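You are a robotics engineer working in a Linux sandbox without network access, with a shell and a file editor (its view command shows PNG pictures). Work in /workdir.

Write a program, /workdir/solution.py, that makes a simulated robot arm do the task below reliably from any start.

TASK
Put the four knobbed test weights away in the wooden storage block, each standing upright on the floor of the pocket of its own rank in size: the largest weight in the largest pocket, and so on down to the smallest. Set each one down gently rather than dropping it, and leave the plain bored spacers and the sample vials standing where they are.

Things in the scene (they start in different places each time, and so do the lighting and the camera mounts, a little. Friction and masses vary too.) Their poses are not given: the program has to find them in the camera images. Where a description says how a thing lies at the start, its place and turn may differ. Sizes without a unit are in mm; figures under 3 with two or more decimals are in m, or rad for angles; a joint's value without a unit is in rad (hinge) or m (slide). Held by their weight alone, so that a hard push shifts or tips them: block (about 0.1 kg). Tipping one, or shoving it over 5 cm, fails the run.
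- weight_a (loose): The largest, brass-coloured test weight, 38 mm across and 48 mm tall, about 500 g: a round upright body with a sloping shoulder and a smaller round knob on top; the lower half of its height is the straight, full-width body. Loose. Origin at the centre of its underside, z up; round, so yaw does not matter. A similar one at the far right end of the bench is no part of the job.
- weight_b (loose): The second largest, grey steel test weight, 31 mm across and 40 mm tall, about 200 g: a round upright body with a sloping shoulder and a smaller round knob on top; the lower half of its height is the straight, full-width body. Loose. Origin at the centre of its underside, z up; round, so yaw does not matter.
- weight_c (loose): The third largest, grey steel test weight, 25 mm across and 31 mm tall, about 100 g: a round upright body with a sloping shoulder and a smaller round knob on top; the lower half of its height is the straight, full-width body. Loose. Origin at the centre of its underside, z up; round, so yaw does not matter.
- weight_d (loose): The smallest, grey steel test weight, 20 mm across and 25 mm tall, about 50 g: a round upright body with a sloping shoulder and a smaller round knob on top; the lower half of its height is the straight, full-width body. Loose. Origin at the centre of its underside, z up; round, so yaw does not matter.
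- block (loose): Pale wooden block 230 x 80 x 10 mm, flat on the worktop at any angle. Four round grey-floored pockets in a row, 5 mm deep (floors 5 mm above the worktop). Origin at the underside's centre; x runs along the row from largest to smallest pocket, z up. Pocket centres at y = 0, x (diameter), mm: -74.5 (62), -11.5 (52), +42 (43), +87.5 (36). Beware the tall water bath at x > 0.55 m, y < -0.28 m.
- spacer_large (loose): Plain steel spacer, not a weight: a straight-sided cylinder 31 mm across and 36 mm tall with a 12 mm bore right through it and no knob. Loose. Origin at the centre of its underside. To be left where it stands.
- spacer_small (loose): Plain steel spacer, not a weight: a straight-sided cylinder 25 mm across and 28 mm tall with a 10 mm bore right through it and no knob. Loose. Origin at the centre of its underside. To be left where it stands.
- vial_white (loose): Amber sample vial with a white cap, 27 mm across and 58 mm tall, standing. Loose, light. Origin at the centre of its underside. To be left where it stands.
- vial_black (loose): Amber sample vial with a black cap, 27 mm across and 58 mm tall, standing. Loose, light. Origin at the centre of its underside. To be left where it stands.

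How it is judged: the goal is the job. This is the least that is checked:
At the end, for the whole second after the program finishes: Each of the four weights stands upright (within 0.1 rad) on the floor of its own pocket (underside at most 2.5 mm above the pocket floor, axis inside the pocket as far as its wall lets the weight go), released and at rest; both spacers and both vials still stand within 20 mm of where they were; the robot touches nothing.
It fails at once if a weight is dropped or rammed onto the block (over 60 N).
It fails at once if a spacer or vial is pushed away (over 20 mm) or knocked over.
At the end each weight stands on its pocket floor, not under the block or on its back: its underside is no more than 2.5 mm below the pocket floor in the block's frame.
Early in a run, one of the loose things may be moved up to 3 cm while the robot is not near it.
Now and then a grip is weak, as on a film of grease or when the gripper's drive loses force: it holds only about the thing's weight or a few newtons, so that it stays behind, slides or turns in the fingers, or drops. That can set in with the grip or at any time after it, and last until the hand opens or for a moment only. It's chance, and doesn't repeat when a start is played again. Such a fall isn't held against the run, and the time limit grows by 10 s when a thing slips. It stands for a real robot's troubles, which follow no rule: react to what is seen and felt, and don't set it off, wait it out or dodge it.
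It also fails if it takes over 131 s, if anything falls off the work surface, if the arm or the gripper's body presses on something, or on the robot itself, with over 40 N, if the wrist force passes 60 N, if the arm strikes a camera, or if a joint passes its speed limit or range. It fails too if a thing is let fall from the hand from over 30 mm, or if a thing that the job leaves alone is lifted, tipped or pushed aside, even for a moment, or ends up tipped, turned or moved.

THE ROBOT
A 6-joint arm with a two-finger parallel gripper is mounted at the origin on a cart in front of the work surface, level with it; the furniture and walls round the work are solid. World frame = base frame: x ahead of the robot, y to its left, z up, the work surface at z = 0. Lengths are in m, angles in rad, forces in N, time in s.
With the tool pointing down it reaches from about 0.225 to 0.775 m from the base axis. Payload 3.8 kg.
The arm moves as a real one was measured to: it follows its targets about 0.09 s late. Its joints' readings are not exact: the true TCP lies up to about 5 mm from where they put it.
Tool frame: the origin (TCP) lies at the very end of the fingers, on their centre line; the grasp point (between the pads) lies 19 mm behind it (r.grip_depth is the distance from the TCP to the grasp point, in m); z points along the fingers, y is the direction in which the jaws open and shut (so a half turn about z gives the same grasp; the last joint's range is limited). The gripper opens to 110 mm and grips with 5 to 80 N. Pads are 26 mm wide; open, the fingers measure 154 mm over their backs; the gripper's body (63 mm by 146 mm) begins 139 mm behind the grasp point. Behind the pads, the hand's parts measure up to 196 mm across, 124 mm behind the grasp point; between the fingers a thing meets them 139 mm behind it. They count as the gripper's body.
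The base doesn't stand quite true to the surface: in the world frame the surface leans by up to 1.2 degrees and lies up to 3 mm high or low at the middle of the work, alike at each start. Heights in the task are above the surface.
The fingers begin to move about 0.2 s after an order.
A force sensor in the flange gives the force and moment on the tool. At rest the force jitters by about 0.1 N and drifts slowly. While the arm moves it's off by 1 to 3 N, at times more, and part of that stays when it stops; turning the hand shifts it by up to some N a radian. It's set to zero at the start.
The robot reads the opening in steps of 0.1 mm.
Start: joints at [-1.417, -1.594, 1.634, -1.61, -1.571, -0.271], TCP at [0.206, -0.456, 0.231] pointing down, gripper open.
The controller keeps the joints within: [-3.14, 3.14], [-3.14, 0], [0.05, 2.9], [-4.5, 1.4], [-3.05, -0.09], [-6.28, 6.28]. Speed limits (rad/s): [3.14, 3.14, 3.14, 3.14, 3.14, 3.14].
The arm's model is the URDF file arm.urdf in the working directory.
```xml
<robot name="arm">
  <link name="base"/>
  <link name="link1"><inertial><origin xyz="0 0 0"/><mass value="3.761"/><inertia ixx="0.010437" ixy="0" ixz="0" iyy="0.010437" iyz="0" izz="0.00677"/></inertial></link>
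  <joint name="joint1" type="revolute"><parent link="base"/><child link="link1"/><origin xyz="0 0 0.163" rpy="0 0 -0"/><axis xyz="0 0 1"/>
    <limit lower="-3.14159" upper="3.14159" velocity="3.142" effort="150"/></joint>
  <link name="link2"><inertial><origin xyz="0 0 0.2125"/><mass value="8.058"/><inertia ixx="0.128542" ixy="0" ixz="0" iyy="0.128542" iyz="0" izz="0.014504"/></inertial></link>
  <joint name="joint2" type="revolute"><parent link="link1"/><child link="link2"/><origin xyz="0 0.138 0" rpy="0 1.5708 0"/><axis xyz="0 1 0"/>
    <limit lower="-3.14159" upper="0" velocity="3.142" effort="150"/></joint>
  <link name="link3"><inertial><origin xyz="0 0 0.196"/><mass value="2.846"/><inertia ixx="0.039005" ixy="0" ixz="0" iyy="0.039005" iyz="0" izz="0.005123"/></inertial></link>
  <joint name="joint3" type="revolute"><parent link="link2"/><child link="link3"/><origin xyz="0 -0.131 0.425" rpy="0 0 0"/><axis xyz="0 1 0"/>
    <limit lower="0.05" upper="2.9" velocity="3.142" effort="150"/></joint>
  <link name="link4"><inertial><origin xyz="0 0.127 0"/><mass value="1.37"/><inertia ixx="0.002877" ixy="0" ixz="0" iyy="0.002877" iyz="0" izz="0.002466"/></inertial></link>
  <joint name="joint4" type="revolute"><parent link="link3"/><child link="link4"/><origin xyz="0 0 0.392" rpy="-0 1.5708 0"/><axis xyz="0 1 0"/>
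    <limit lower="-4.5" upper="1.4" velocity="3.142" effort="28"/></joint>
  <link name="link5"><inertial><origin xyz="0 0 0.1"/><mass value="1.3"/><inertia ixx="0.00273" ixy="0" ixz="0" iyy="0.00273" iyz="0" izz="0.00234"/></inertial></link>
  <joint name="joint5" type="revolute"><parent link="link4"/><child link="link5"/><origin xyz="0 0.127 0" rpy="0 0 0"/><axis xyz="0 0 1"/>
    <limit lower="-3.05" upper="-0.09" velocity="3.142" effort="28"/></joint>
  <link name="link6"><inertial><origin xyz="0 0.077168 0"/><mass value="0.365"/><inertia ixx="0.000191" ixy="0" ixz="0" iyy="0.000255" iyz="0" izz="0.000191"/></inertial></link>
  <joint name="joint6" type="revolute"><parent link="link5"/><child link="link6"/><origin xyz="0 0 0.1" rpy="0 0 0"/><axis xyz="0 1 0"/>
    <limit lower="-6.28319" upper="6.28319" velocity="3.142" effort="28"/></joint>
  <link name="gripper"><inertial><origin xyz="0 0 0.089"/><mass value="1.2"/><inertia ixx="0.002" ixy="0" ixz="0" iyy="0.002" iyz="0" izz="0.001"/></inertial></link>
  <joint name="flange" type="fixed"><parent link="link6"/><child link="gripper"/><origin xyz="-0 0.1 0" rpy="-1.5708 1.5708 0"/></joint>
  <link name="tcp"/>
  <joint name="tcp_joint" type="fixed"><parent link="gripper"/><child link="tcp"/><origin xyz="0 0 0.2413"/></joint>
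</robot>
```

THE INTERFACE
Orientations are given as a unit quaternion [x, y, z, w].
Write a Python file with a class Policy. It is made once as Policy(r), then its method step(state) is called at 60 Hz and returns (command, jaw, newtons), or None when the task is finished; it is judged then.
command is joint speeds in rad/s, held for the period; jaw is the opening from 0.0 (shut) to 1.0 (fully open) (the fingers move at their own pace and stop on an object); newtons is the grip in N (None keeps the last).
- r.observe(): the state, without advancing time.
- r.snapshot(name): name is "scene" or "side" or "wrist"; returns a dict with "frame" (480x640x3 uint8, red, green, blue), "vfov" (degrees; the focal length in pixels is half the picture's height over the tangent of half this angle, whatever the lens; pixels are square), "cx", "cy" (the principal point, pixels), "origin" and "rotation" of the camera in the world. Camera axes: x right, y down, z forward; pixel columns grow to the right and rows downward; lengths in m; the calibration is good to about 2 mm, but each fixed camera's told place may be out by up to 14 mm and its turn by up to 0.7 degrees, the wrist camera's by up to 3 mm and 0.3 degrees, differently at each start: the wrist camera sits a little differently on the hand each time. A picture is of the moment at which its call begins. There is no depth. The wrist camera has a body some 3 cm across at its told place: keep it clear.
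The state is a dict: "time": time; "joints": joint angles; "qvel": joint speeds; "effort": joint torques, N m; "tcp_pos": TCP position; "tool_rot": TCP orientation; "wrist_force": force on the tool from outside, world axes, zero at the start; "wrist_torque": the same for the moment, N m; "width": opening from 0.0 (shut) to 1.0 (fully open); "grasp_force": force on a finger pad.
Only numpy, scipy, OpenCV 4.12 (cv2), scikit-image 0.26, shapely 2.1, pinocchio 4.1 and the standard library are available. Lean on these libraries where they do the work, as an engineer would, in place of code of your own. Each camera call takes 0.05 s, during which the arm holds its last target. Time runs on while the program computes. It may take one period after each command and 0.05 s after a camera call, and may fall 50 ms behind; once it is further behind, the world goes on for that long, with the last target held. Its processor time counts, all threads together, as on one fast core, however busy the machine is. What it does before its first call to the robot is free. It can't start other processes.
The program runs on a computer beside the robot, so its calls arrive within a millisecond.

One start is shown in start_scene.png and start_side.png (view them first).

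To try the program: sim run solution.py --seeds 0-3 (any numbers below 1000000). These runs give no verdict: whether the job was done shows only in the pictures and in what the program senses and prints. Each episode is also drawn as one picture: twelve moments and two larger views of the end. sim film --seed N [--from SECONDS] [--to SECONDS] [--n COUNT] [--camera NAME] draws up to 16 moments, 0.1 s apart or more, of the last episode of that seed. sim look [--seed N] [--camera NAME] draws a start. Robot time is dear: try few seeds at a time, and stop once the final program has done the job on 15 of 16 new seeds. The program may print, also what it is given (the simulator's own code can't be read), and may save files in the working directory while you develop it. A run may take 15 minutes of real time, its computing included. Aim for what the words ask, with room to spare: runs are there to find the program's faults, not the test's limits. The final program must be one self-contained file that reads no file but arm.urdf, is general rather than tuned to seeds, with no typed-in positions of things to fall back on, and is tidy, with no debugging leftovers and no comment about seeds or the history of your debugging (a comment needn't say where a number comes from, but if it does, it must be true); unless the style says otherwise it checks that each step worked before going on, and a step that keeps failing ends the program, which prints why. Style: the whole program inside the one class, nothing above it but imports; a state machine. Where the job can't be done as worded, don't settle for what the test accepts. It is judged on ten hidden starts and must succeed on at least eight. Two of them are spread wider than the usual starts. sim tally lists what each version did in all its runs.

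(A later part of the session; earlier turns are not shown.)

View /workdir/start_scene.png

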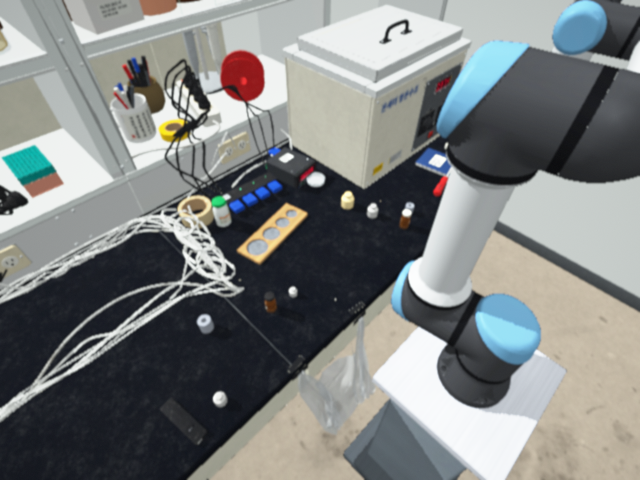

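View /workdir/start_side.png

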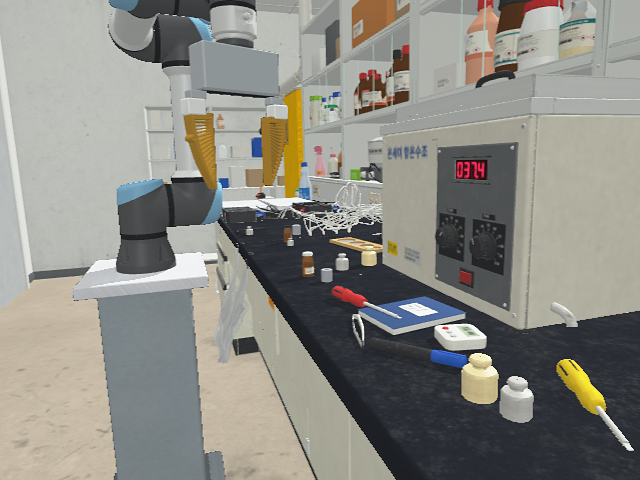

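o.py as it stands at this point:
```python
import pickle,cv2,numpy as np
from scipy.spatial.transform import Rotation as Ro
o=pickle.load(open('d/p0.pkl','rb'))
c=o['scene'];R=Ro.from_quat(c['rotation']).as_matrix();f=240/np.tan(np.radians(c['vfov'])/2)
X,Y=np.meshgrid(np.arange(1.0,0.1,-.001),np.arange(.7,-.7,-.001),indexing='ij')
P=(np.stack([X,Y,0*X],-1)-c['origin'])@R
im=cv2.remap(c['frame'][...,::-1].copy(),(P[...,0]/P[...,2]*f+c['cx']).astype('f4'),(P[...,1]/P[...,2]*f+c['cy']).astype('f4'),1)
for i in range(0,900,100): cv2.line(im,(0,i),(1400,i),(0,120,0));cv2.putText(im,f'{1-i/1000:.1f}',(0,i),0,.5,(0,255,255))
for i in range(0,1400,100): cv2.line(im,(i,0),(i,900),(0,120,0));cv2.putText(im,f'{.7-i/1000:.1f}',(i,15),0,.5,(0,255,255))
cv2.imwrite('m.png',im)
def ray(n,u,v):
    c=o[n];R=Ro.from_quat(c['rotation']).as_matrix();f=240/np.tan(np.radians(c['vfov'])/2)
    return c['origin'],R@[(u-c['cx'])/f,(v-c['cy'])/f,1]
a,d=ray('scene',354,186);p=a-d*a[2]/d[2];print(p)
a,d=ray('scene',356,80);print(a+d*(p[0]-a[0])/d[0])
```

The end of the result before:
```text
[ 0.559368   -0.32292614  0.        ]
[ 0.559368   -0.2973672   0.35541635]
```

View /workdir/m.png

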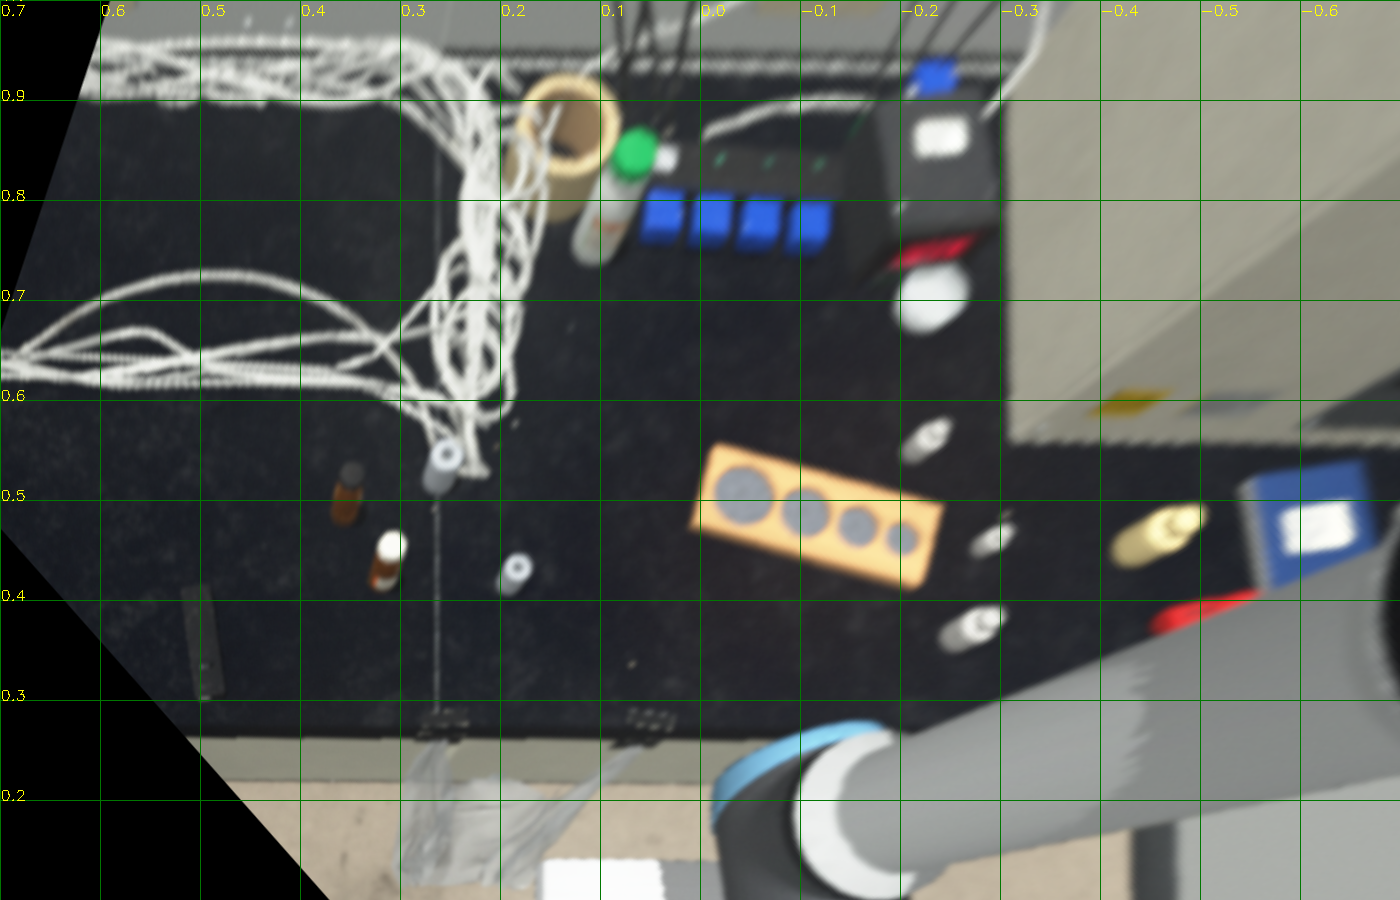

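```bash
cd /workdir; for s in $(seq 6 45); do sim look --seed $s --camera scene >/dev/null; done; cat > o2.py <<'E'
exec(open('o.py').read().split("im=cv2")[0])
ref=cv2.imread('pics/look_1.png');S=cv2.SIFT_create();k0,d0=S.detectAndCompute(ref,None)
uv=np.stack([P[...,0]/P[...,2]*f+c['cx'],P[...,1]/P[...,2]*f+c['cy']],-1).astype('f4')
L=[]
for i in list(range(1,7))+list(range(9,49)):
    I=cv2.imread(f'pics/look_{i}.png');k,d=S.detectAndCompute(I,None)
    m=[a for a,b in cv2.BFMatcher().knnMatch(d0,d,2) if a.distance<.75*b.distance and k0[a.queryIdx].pt[0]<430]
    H,_=cv2.findHomography(np.float32([k0[a.queryIdx].pt for a in m]),np.float32([k[a.trainIdx].pt for a in m]),cv2.RANSAC,2)
    L.append(cv2.remap(I,cv2.perspectiveTransform(uv,H),None,1))
im=np.max(L,0)
for i in range(0,900,100): cv2.line(im,(0,i),(1400,i),(0,120,0));cv2.putText(im,f'{1-i/1000:.1f}',(0,i),0,.5,(0,255,255))
for i in range(0,1400,100): cv2.line(im,(i,0),(i,900),(0,120,0));cv2.putText(im,f'{.7-i/1000:.1f}',(i,15),0,.5,(0,255,255))
cv2.imwrite('m.png',im)
E
python3 o2.py
```

View /workdir/m.png

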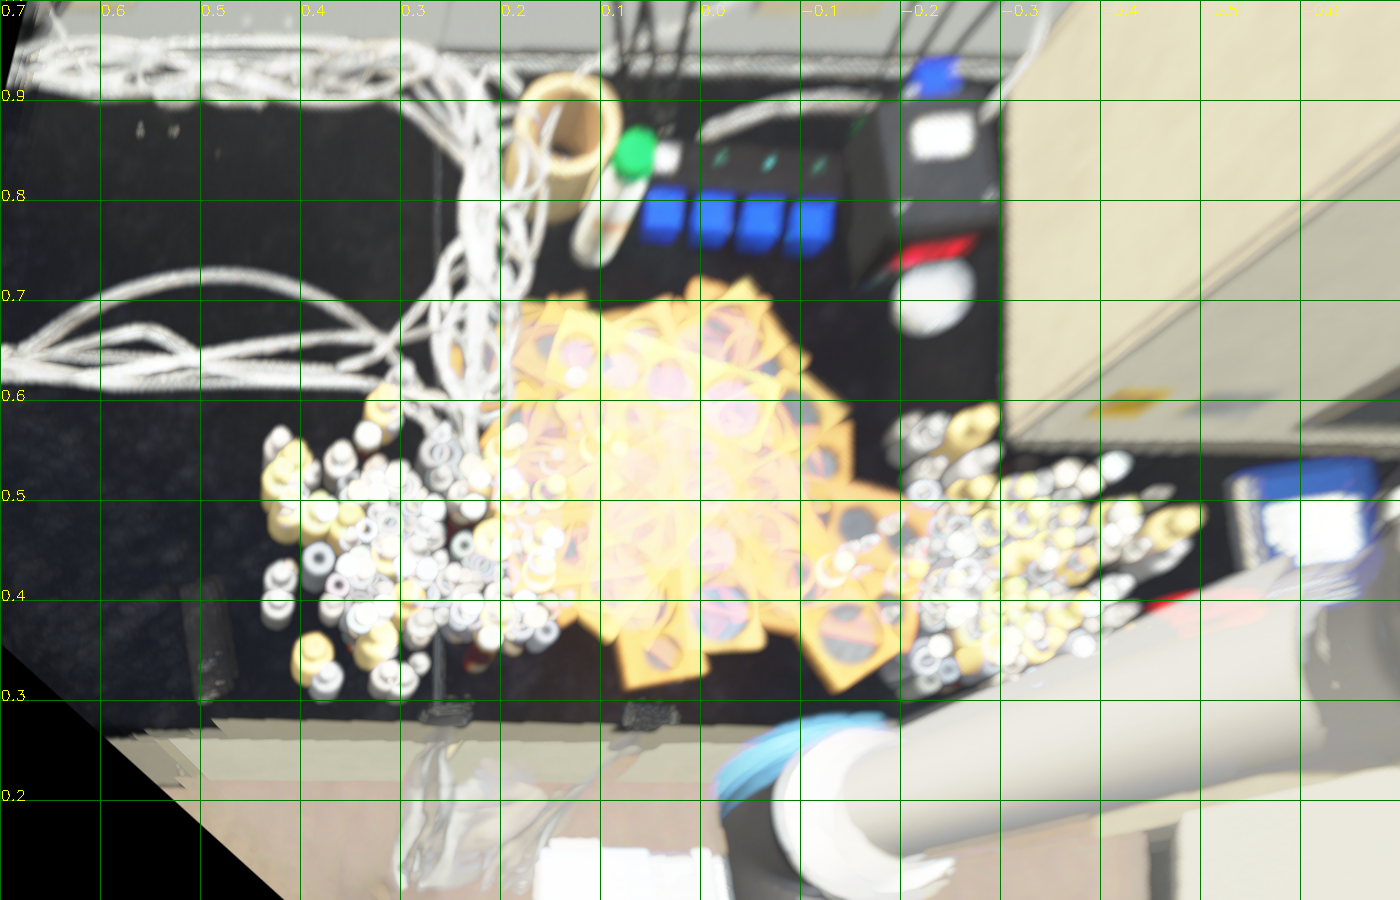

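```bash
cd /workdir; cat > base.py <<'E'
import numpy as np, pickle, time, pinocchio as pin
from scipy.spatial.transform import Rotation as Ro, Slerp
class Policy:
    def __init__(s,r):
        s.r=r; s.m=pin.buildModelFromUrdf('arm.urdf'); s.d=s.m.createData(); s.f=s.m.getFrameId('tcp')
        s.g=None; s.jaw=1.; s.N=30; s.shots=[]; s.log=[]
    def fk(s,q):
        pin.framesForwardKinematics(s.m,s.d,q); T=s.d.oMf[s.f]; return T.translation.copy(),T.rotation.copy()
    def ik(s,p,R):
        q=s.q.copy()
        for _ in range(3):
            a,B=s.fk(q); J=pin.computeFrameJacobian(s.m,s.d,q,s.f,pin.LOCAL_WORLD_ALIGNED)
            q+=np.linalg.solve(J,np.r_[p-a,pin.log3(R@B.T)])
        return q
    def down(s,y):
        c,n=np.cos(y),np.sin(y); return np.array([[-c,-n,0],[-n,c,0],[0,0,-1.]])
    def move(s,p,R,v=.3):
        p=np.array(p);a,B=s.fk(s.q); w=pin.log3(R@B.T)
        n=int(60*max(.5,1.875*np.linalg.norm(p-a)/v,1.875*np.linalg.norm(w)/2))
        for i in range(1,n+1):
            t=i/n;t=t**3*(10-15*t+6*t*t)
            yield s.ik(a+(p-a)*t,pin.exp3(w*t)@B)
    def wait(s,t):
        for _ in range(int(t*60)): yield s.q
    def snap(s):
        c=s.r.snapshot('wrist'); c['st']=s.st; s.shots.append(c)
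    def step(s,st):
        s.st=st
        if s.g is None: s.q=st['joints'].copy(); s.g=s.main()
        q=next(s.g,None)
        s.log.append(dict(st,qc=s.q.copy(),pc=s.fk(s.q)[0]))
        if q is None:
            pickle.dump((s.shots,s.log),open(f'd/{s.name}_{int(time.time()*1000)%10**8}.pkl','wb'));return None
        v=(q-s.q)*60; s.q=q
        return v,s.jaw,s.N
E
cp base.py p1.py; cat >> p1.py <<'E'
    name='sv'
    def main(s):
        for y in np.linspace(-.36,.36,5):
            yield from s.move([.40,y,.22],s.down(0),.45); yield from s.wait(.35); s.snap()
E
sim run p1.py --seeds 0-2; ls d; python3 -c "
import pickle,glob,cv2,numpy as np
R=[]
for f in sorted(glob.glob('d/sv*')):
    S,L=pickle.load(open(f,'rb'));R.append(np.vstack([c['frame'][...,::-1] for c in S[:]]))
    print([ (round(c['vfov'],2),round(c['cx'],1),round(c['cy'],1)) for c in S[:1]])
    from scipy.spatial.transform import Rotation as Ro
    for c in S:
        T=Ro.from_quat(c['st']['tool_rot']);print((T.inv().apply(c['origin']-c['st']['tcp_pos'])*1000).round(2),(T.inv()*Ro.from_quat(c['rotation'])).as_rotvec(degrees=True).round(2),c['st']['tcp_pos'].round(4))
    print(L[-1]['qc']-L[-1]['joints'])
cv2.imwrite('m.png',np.hstack(R))"
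```

View /workdir/m.png

```text
seed 0: ran (7.32 s)
  peaks (forces smoothed over 0.04 s; joint_speed as a share of its limit): {'wrist_N': 2.75, 'joint_speed': 0.39}
seed 1: ran (7.32 s)
  peaks (forces smoothed over 0.04 s; joint_speed as a share of its limit): {'wrist_N': 2.74, 'joint_speed': 0.39}
seed 2: ran (7.32 s)
  peaks (forces smoothed over 0.04 s; joint_speed as a share of its limit): {'wrist_N': 2.74, 'joint_speed': 0.39}
seed 0 drawn, picture: /workdir/pics/film_4_0.png
seed 1 drawn, picture: /workdir/pics/film_4_1.png
seed 2 drawn, picture: /workdir/pics/film_4_2.png
3 run
p0.pkl
sv_16624477.pkl
sv_16624501.pkl
sv_16624561.pkl
[(56.54, 321.2, 244.3)]
[ -67.85    0.23 -221.17] [ -9.36   9.23 -89.72] [ 0.4  -0.36  0.22]
[ -67.85    0.23 -221.17] [ -9.36   9.23 -89.72] [ 0.4  -0.18  0.22]
[ -67.85    0.23 -221.17] [ -9.36   9.23 -89.72] [0.4  0.   0.22]
[ -67.84    0.23 -221.17] [ -9.36   9.23 -89.72] [0.4  0.18 0.22]
[ -67.85    0.23 -221.17] [ -9.36   9.23 -89.72] [0.4  0.36 0.22]
[-1.15246232e-05 -1.21366097e-05 -3.65842199e-06  1.82182909e-06
  4.17068229e-07  8.80217446e-06]
[(56.54, 321.2, 244.3)]
[-6.7850e+01  2.2000e-01 -2.2117e+02] [ -9.36   9.23 -89.72] [ 0.4  -0.36  0.22]
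[ -67.85    0.23 -221.17] [ -9.36   9.23 -89.72] [ 0.4  -0.18  0.22]
[-6.7850e+01  2.2000e-01 -2.2117e+02] [ -9.36   9.23 -89.72] [0.4  0.   0.22]
[ -67.85    0.23 -221.17] [ -9.36   9.23 -89.72] [0.4  0.18 0.22]
[ -67.85    0.23 -221.17] [ -9.36   9.23 -89.72] [0.4  0.36 0.22]
[-1.15246232e-05 -1.21366097e-05 -3.65842199e-06  1.82182909e-06
  4.17068229e-07 -3.19782554e-06]
[(56.54, 321.2, 244.3)]
[-6.7850e+01  2.2000e-01 -2.2117e+02] [ -9.36   9.23 -89.72] [ 0.4  -0.36  0.22]
[ -67.85    0.23 -221.17] [ -9.36   9.23 -89.72] [ 0.4  -0.18  0.22]
[-6.7850e+01  2.2000e-01 -2.2117e+02] [ -9.36   9.23 -89.72] [0.4  0.   0.22]
[ -67.85    0.23 -221.17] [ -9.36   9.23 -89.72] [0.4  0.18 0.22]
[-6.7850e+01  2.2000e-01 -2.2117e+02] [ -9.36   9.23 -89.72] [0.4  0.36 0.22]
[-2.35246232e-05 -1.21366097e-05 -3.65842199e-06  1.82182909e-06
  4.17068229e-07  8.80217446e-06]
```

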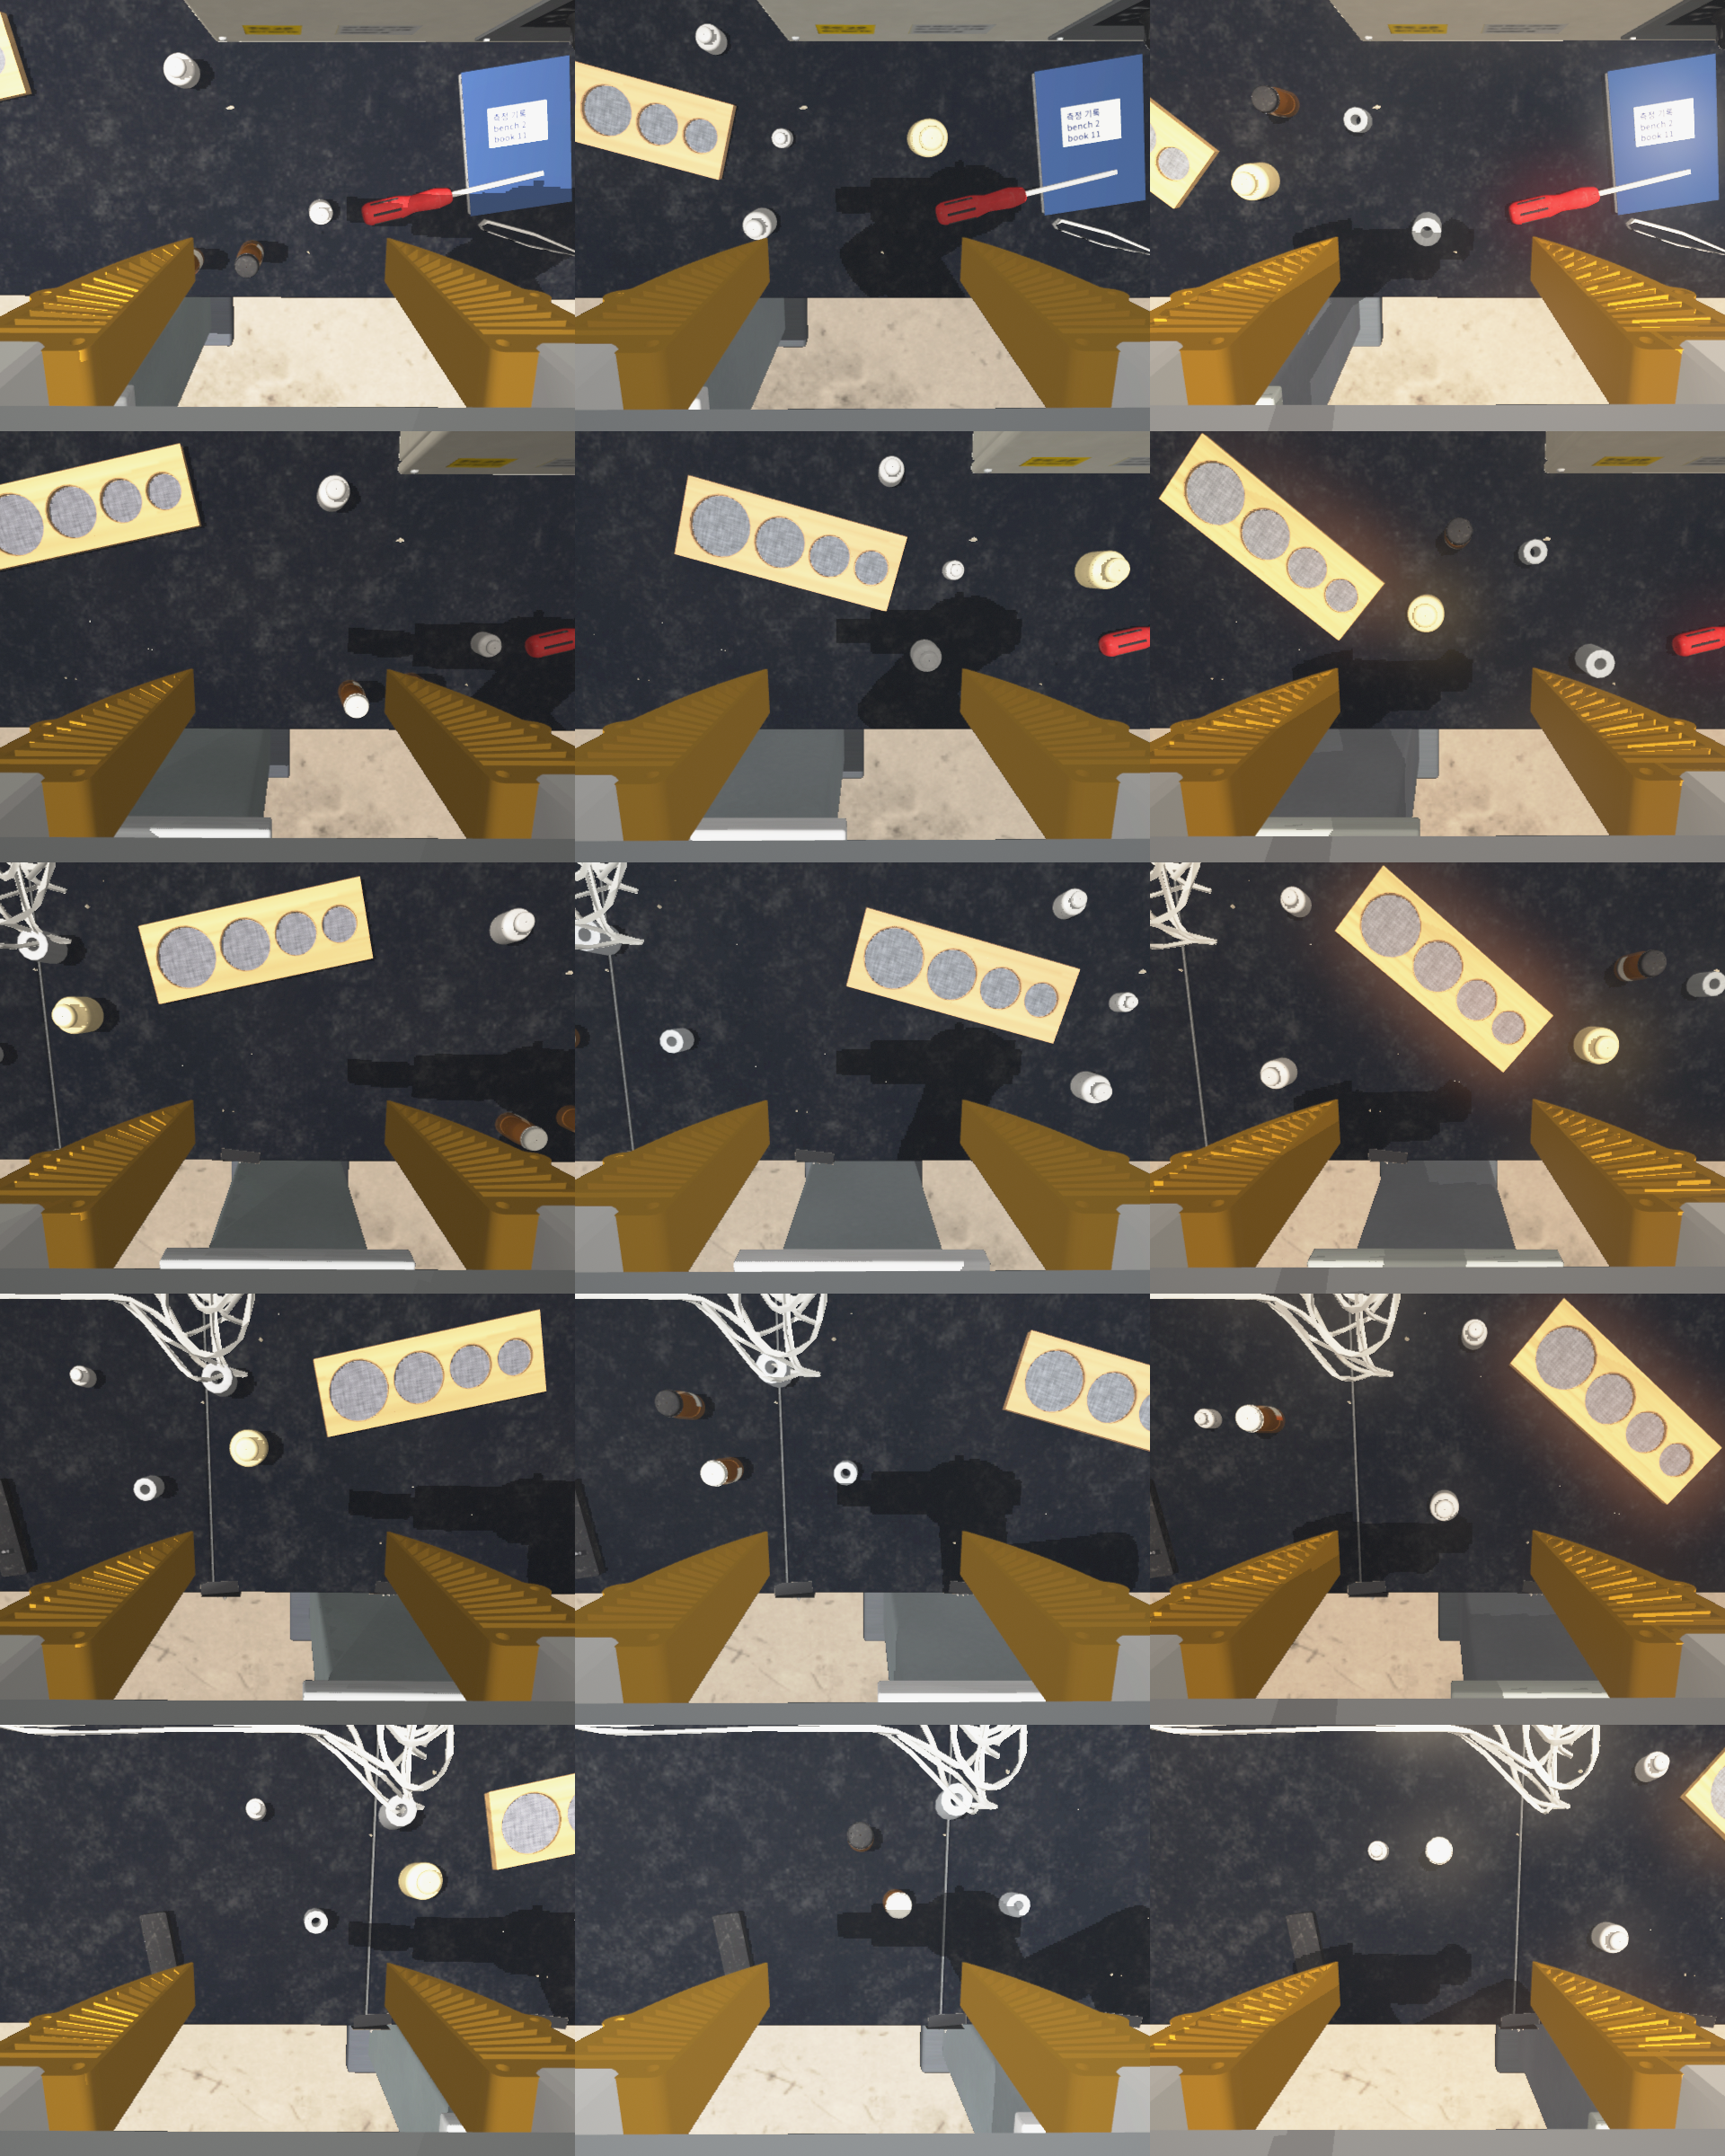

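```bash
cd /workdir; cat > u.py <<'E'
import pickle,glob,cv2,numpy as np
from scipy.spatial.transform import Rotation as Ro
np.set_printoptions(precision=4,suppress=True,linewidth=170)
def back(c,u,v,z):
    R=Ro.from_quat(c['rotation']).as_matrix();f=240/np.tan(np.radians(c['vfov'])/2)
    d=R@[(u-c['cx'])/f,(v-c['cy'])/f,1];return c['origin']+d*(z-c['origin'][2])/d[2]
E
python3 -c "
from u import *
S,L=pickle.load(open('d/sv_16624501.pkl','rb'))
k=1920/1725
for u,v,z in [(927,137,.024),(782,138,.012),(760,223,.02),(711,39,.015),(657,123,.005)]: print(back(S[0],u*k-640,v*k,z))
a=cv2.imread('start_side.png')[340:430,450:545];a=cv2.resize(a,None,fx=10,fy=10,interpolation=cv2.INTER_CUBIC);cv2.imwrite('m.png',a)
"
```

View /workdir/m.png

```text
[ 0.4664 -0.4237  0.024 ]
[ 0.4652 -0.2734  0.012 ]
[ 0.3756 -0.2477  0.02  ]
[ 0.5615 -0.2074  0.015 ]
[ 0.4806 -0.1403  0.005 ]
```

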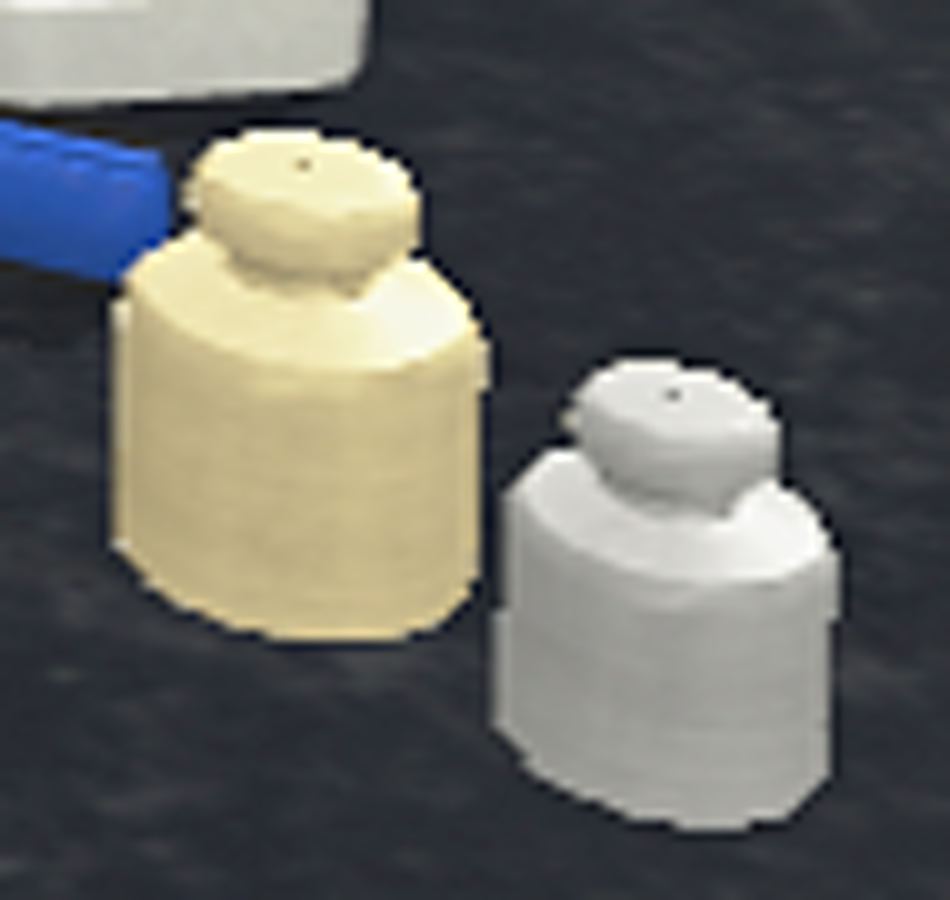

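```bash
cd /workdir; cp base.py p2.py; cat >> p2.py <<'E'
    name='p2'
    def touch(s,v=.012,F=3):
        p,R=s.fk(s.q); f0=s.st['wrist_force'][2]
        while s.st['wrist_force'][2]-f0<F and p[2]>-.02:
            p[2]-=v/60; yield s.ik(p,R)
        print('touch',s.st['time'],p,s.st['tcp_pos']); s.z=s.st['tcp_pos'][2]
    def main(s):
        yield from s.move([.40,-.3,.2],s.down(0),.45)
        for z,y in [(.2,0),(.07,0),(.07,1.57),(.07,3.1),(.07,1.5),(.07,-1.57)]:
            yield from s.move([.48,-.11,z],s.down(y)); yield from s.wait(.35); s.snap()
        for (x,y),D in [((.4652,-.2734),.02),((.3756,-.2477),.031)]:
            yield from s.move([x,y,.07],s.down(-1.57 if D>.03 else .5)); yield from s.wait(.35); s.snap()
            R=s.fk(s.q)[1]; s.jaw=(D+.026)/.11; yield from s.wait(.9); s.snap()
            yield from s.move([x,y,.018],R); yield from s.wait(.25)
            yield from s.touch()
            yield from s.move([x,y,s.z+.008],R); yield from s.wait(.2); s.snap()
            s.jaw=0; yield from s.wait(1); s.snap(); print(s.st['width']*110,s.st['grasp_force'])
            yield from s.move([x,y,s.z+.03],R); yield from s.wait(.5); s.snap()
            yield from s.move([x,y,s.z+.015],R); yield from s.wait(.25)
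            yield from s.touch()
            yield from s.wait(.4)
            s.jaw=(D+.026)/.11; yield from s.wait(.7)
            yield from s.move([x,y,.08],R); s.jaw=1
E
sim run p2.py --seeds 0; python3 -c "
from u import *
S,L=pickle.load(open(glob.glob('d/p2*')[0],'rb'))
I=[c['frame'][...,::-1] for c in S];cv2.imwrite('m.png',np.vstack([np.hstack(I[i:i+4]) for i in range(0,16,4)]))
for l in L[::4]:
  if 14<l['time']<23.5: print(round(l['time'],2),(l['tcp_pos'][2]*1000).round(2),(l['pc'][2]*1000).round(2),l['wrist_force'].round(2),round(l['width']*110,1),round(l['grasp_force'],1))
"; python3 -c "import matplotlib"
```

View /workdir/m.png

```text
seed 0: ran (36.95 s, 0.07 s of it while the program computed)
  peaks (forces smoothed over 0.04 s; joint_speed as a share of its limit): {'wrist_N': 15.2, 'joint_speed': 0.72}
  printed:
    touch 18.35 [ 4.65200000e-01 -2.73400000e-01 -4.11454724e-17] [ 0.46522704 -0.27342889  0.00103208]
    15.330316742081449 29.994121654287937
    touch 22.6333 [ 0.4652     -0.2734      0.00783208] [ 0.46520239 -0.27339862  0.00883333]
    touch 29.7167 [ 0.3756 -0.2477  0.0006] [ 0.37562624 -0.24775699  0.00164835]
    27.176470588235297 29.994359912307118
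    touch 33.9833 [ 0.3756     -0.2477      0.00864835] [ 0.37550758 -0.24759891  0.00952822]
seed 0 drawn, picture: /workdir/pics/film_5_0.png
1 run
14.03 70.01 70.0 [-6.58 -0.73  0.57] 110.0 0.0
14.1 70.01 70.0 [-6.62 -1.21  1.69] 110.0 0.0
14.17 70.0 70.0 [-6.65 -1.71  1.1 ] 110.0 0.0
14.23 70.0 70.0 [-7.48 -3.13 -0.42] 110.0 0.0
14.3 70.0 70.0 [-7.05 -3.11  0.17] 110.0 0.0
14.37 70.05 70.0 [-7.67 -4.16 -0.02] 110.0 0.0
14.43 70.0 70.0 [-7.47 -4.5  -1.46] 110.0 0.0
14.5 69.99 70.0 [-7.25 -4.03  0.51] 110.0 0.0
14.57 69.98 70.0 [-7.44 -5.66  0.15] 110.0 0.0
14.63 69.99 70.0 [-7.44 -5.66 -0.59] 110.0 0.0
14.7 69.98 70.0 [-7.35 -5.13 -0.41] 110.0 0.0
14.77 69.98 70.0 [-7.3  -4.85 -0.04] 110.0 0.0
14.83 69.99 70.0 [-7.76 -5.06 -0.33] 110.0 0.0
14.9 69.99 70.0 [-7.6  -5.15 -0.19] 110.0 0.0
14.97 70.0 70.0 [-7.47 -5.11 -0.09] 110.0 0.0
15.03 70.0 70.0 [-7.31 -5.15 -0.21] 110.0 0.0
15.1 70.0 70.0 [-7.14 -4.81 -0.21] 110.0 0.0
15.22 70.0 70.0 [-7.33 -5.01 -0.36] 110.0 0.0
15.28 70.0 70.0 [-7.24 -4.92 -0.25] 110.0 0.0
15.35 70.0 70.0 [-7.45 -5.21  0.03] 110.0 0.0
15.42 70.0 70.0 [-7.89 -5.12 -0.28] 95.9 0.0
15.48 70.0 70.0 [-7.65 -4.87 -0.18] 71.4 0.0
15.55 70.0 70.0 [-7.41 -5.27 -0.43] 52.6 0.0
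15.62 70.0 70.0 [-7.32 -5.14 -0.05] 47.6 0.0
15.68 70.0 70.0 [-7.03 -4.97 -0.18] 46.4 0.0
15.75 70.0 70.0 [-7.31 -5.2  -0.49] 46.1 0.0
15.82 70.0 70.0 [-7.5  -5.16 -0.05] 46.0 0.0
15.88 70.0 70.0 [-7.25 -5.15 -0.35] 46.0 0.0
15.95 70.0 70.0 [-7.33 -4.87 -0.18] 46.0 0.0
16.02 70.0 70.0 [-7.42 -4.97 -0.27] 46.0 0.0
16.13 70.0 69.86 [-7.55 -5.11 -0.16] 46.0 0.0
16.2 69.76 66.99 [-7.41 -5.31  0.24] 46.0 0.0
16.27 67.34 59.09 [-7.34 -5.76  1.72] 46.0 0.0
16.33 60.71 47.24 [-7.31 -5.36  1.98] 46.0 0.0
16.4 50.06 34.51 [-8.73 -6.26  1.15] 46.0 0.0
16.47 37.78 24.34 [-8.1  -5.48 -0.03] 46.0 0.0
16.53 27.13 19.0 [-8.   -4.73 -0.78] 46.0 0.0
16.6 20.62 18.0 [-7.86 -5.43 -1.28] 46.0 0.0
16.67 18.35 18.0 [-7.75 -4.92 -0.44] 46.0 0.0
16.73 17.94 18.0 [-7.72 -4.87  0.1 ] 46.0 0.0
16.8 17.95 18.0 [-7.55 -5.13  0.1 ] 46.0 0.0
16.87 17.98 17.8 [-7.62 -5.02 -0.23] 46.0 0.0
16.93 17.81 17.0 [-7.34 -5.42  0.13] 46.0 0.0
17.0 17.19 16.2 [-7.61 -5.54  0.11] 46.0 0.0
17.07 16.4 15.4 [-7.51 -5.56  0.16] 46.0 0.0
17.13 15.6 14.6 [-7.58 -5.16  0.71] 46.0 0.0
17.2 14.8 13.8 [-7.41 -5.56  0.1 ] 46.0 0.0
17.27 14.0 13.0 [-7.54 -5.43  0.01] 46.0 0.0
17.33 13.2 12.2 [-7.55 -5.42 -0.15] 46.0 0.0
17.4 12.4 11.4 [-7.88 -5.71  0.12] 46.0 0.0
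17.47 11.6 10.6 [-7.5  -6.17 -0.06] 46.0 0.0
17.53 10.8 9.8 [-7.57 -5.71 -0.92] 46.0 0.0
17.6 10.0 9.0 [-7.84 -5.69 -0.88] 46.0 0.0
17.67 9.2 8.2 [-8.16 -5.66 -0.18] 46.0 0.0
17.73 8.4 7.4 [-7.97 -5.08 -0.38] 46.0 0.0
17.8 7.6 6.6 [-7.75 -4.84  0.28] 46.0 0.0
17.87 6.8 5.8 [-7.63 -5.1   0.01] 46.0 0.0
17.93 6.0 5.0 [-7.45 -4.95  0.42] 46.0 0.0
18.0 5.2 4.2 [-7.5 -4.9  0.4] 46.0 0.0
18.07 4.4 3.4 [-7.35 -4.71  0.63] 46.0 0.0
18.13 3.6 2.6 [-7.53 -5.13  0.39] 46.0 0.0
18.2 2.8 1.8 [-7.63 -5.56 -0.3 ] 46.0 0.0
18.27 2.0 1.0 [-7.61 -5.34 -0.24] 46.0 0.0
18.33 1.2 0.2 [-7.32 -5.78  1.41] 46.0 0.7
18.4 0.67 0.08 [-9.3  -3.69  9.12] 46.0 4.6
18.47 0.64 0.78 [-9.98 -3.4   9.66] 46.0 4.9
18.53 1.06 2.36 [-8.5  -4.72  3.56] 46.0 1.6
18.6 2.15 4.52 [-8.04 -5.25 -0.27] 46.0 0.0
18.67 4.02 6.67 [-7.81 -5.41 -0.86] 46.0 0.0
18.73 6.11 8.25 [-7.71 -5.05 -0.16] 46.0 0.0
18.8 7.81 8.95 [-7.62 -4.86 -0.37] 46.0 0.0
18.87 8.74 9.03 [-7.36 -5.25 -0.28] 46.0 0.0
18.93 9.02 9.03 [-7.14 -5.58 -0.64] 46.0 0.0
19.0 9.06 9.03 [-7.41 -6.01 -0.51] 46.0 0.0
19.12 9.04 9.03 [-7.04 -5.54 -0.38] 46.0 0.0
19.18 9.04 9.03 [-7.29 -5.88 -0.29] 46.0 0.0
19.25 9.04 9.03 [-7.1  -5.56 -0.49] 46.0 0.0
19.32 9.04 9.03 [-7.13 -5.6  -0.64] 44.4 0.0
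19.38 9.03 9.03 [-7.3  -5.34 -0.26] 26.2 0.0
19.45 9.03 9.03 [-7.35 -5.61 -0.33] 15.3 30.0
19.52 9.04 9.03 [-7.16 -5.56 -0.28] 15.3 30.0
19.58 9.04 9.03 [-7.06 -5.57 -0.61] 15.3 30.0
19.65 9.04 9.03 [-7.17 -5.68 -0.51] 15.3 30.0
19.72 9.04 9.03 [-7.23 -5.55 -0.19] 15.3 30.0
19.78 9.04 9.03 [-6.76 -5.41 -0.35] 15.3 30.0
19.85 9.04 9.03 [-7.23 -5.61 -0.56] 15.3 30.0
19.92 9.04 9.03 [-7.06 -5.64 -0.54] 15.3 30.0
19.98 9.04 9.03 [-7.36 -5.73 -0.61] 15.3 30.0
20.05 9.04 9.03 [-7.3  -5.64 -0.7 ] 15.3 30.0
20.17 9.04 9.04 [-7.22 -5.54 -0.35] 15.3 30.0
20.23 9.07 9.81 [-7.07 -5.78 -1.3 ] 15.3 30.0
20.3 9.71 12.62 [-7.25 -5.46 -1.26] 15.3 30.0
20.37 12.02 17.31 [-7.76 -6.23 -1.15] 15.3 30.0
20.43 16.17 22.75 [-7.23 -5.27 -1.24] 15.3 30.0
20.5 21.32 27.44 [-7.75 -5.62 -1.08] 15.3 30.0
20.57 26.14 30.25 [-7.42 -5.27 -0.47] 15.3 30.0
20.63 29.4 31.02 [-7.25 -5.77 -0.76] 15.3 30.0
20.7 30.76 31.03 [-7.18 -5.21 -0.97] 15.3 30.0
20.77 31.02 31.03 [-7.53 -5.11 -0.73] 15.3 30.0
20.83 31.03 31.03 [-7.52 -5.33 -0.36] 15.3 30.0
20.9 31.01 31.03 [-7.31 -5.28 -0.92] 15.3 30.0
20.97 31.0 31.03 [-7.42 -5.28 -1.02] 15.3 30.0
21.03 31.0 31.03 [-7.35 -5.22 -0.85] 15.3 30.0
21.1 30.99 31.03 [-7.62 -5.12 -0.62] 15.3 30.0
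21.22 30.99 31.03 [-7.16 -5.38 -0.73] 15.3 30.0
21.28 30.97 30.5 [-7.53 -4.85 -0.62] 15.3 30.0
21.35 30.52 28.59 [-7.54 -5.43 -0.09] 15.3 30.0
21.42 28.94 25.38 [-7.35 -4.69  0.27] 15.3 30.0
21.48 26.1 21.68 [-7.76 -5.25 -0.26] 15.3 30.0
21.55 22.54 18.48 [-8.29 -4.65 -0.44] 15.3 30.0
21.62 19.36 16.56 [-7.51 -5.11 -0.83] 15.3 30.0
21.68 17.1 16.04 [-7.35 -4.85 -1.24] 15.3 30.0
21.75 16.16 16.03 [-7.46 -4.42 -0.82] 15.3 30.0
21.82 15.98 16.03 [-7.16 -4.91 -0.32] 15.3 30.0
21.88 15.98 16.03 [-7.4  -5.06  0.09] 15.3 30.0
21.95 15.99 16.03 [-7.49 -5.15 -0.32] 15.3 30.0
22.02 15.91 15.23 [-7.19 -5.04 -0.11] 15.3 30.0
22.08 15.37 14.43 [-7.3  -5.22  0.15] 15.3 30.0
22.15 14.6 13.63 [-7.64 -5.   -0.63] 15.3 30.0
22.22 13.8 12.83 [-7.36 -5.27 -0.35] 15.3 30.0
22.28 12.99 12.03 [-7.51 -5.1  -0.45] 15.3 30.0
22.35 12.19 11.23 [-7.55 -4.64 -0.43] 15.3 30.0
22.42 11.39 10.43 [-7.56 -5.03 -0.29] 15.3 30.0
22.48 10.59 9.63 [-7.65 -5.42 -0.05] 15.3 30.0
22.55 9.79 8.83 [-7.56 -5.37 -0.78] 15.3 30.0
22.62 8.99 8.03 [-8.17 -5.11  1.84] 15.3 30.0
22.68 8.66 7.83 [-9.28 -3.46 12.27] 15.3 30.1
22.75 8.64 7.83 [-9.3  -3.12 12.79] 15.3 30.1
22.82 8.64 7.83 [-9.45 -2.66 12.61] 15.3 30.1
22.88 8.65 7.83 [-9.64 -3.   12.65] 15.3 30.1
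22.95 8.65 7.83 [-9.62 -2.95 12.75] 15.3 30.1
23.02 8.65 7.83 [-9.62 -3.02 12.93] 15.3 30.1
23.08 8.65 7.83 [-9.71 -2.88 12.54] 15.3 30.1
23.15 8.65 7.83 [-9.59 -2.9  12.57] 15.3 30.1
23.22 8.65 7.83 [-9.67 -2.82 12.59] 15.3 30.1
23.28 8.36 7.83 [-7.71 -5.55 -0.45] 24.5 0.0
23.35 7.95 7.83 [-7.15 -5.11 -0.31] 40.2 0.0
23.42 7.87 7.83 [-7.48 -5.17 -0.13] 44.6 0.0
23.48 7.85 7.83 [-7.12 -5.28 -0.19] 45.7 0.0
Traceback (most recent call last):
  File "<string>", line 1, in <module>
    import matplotlib
ModuleNotFoundError: No module named 'matplotlib'
```

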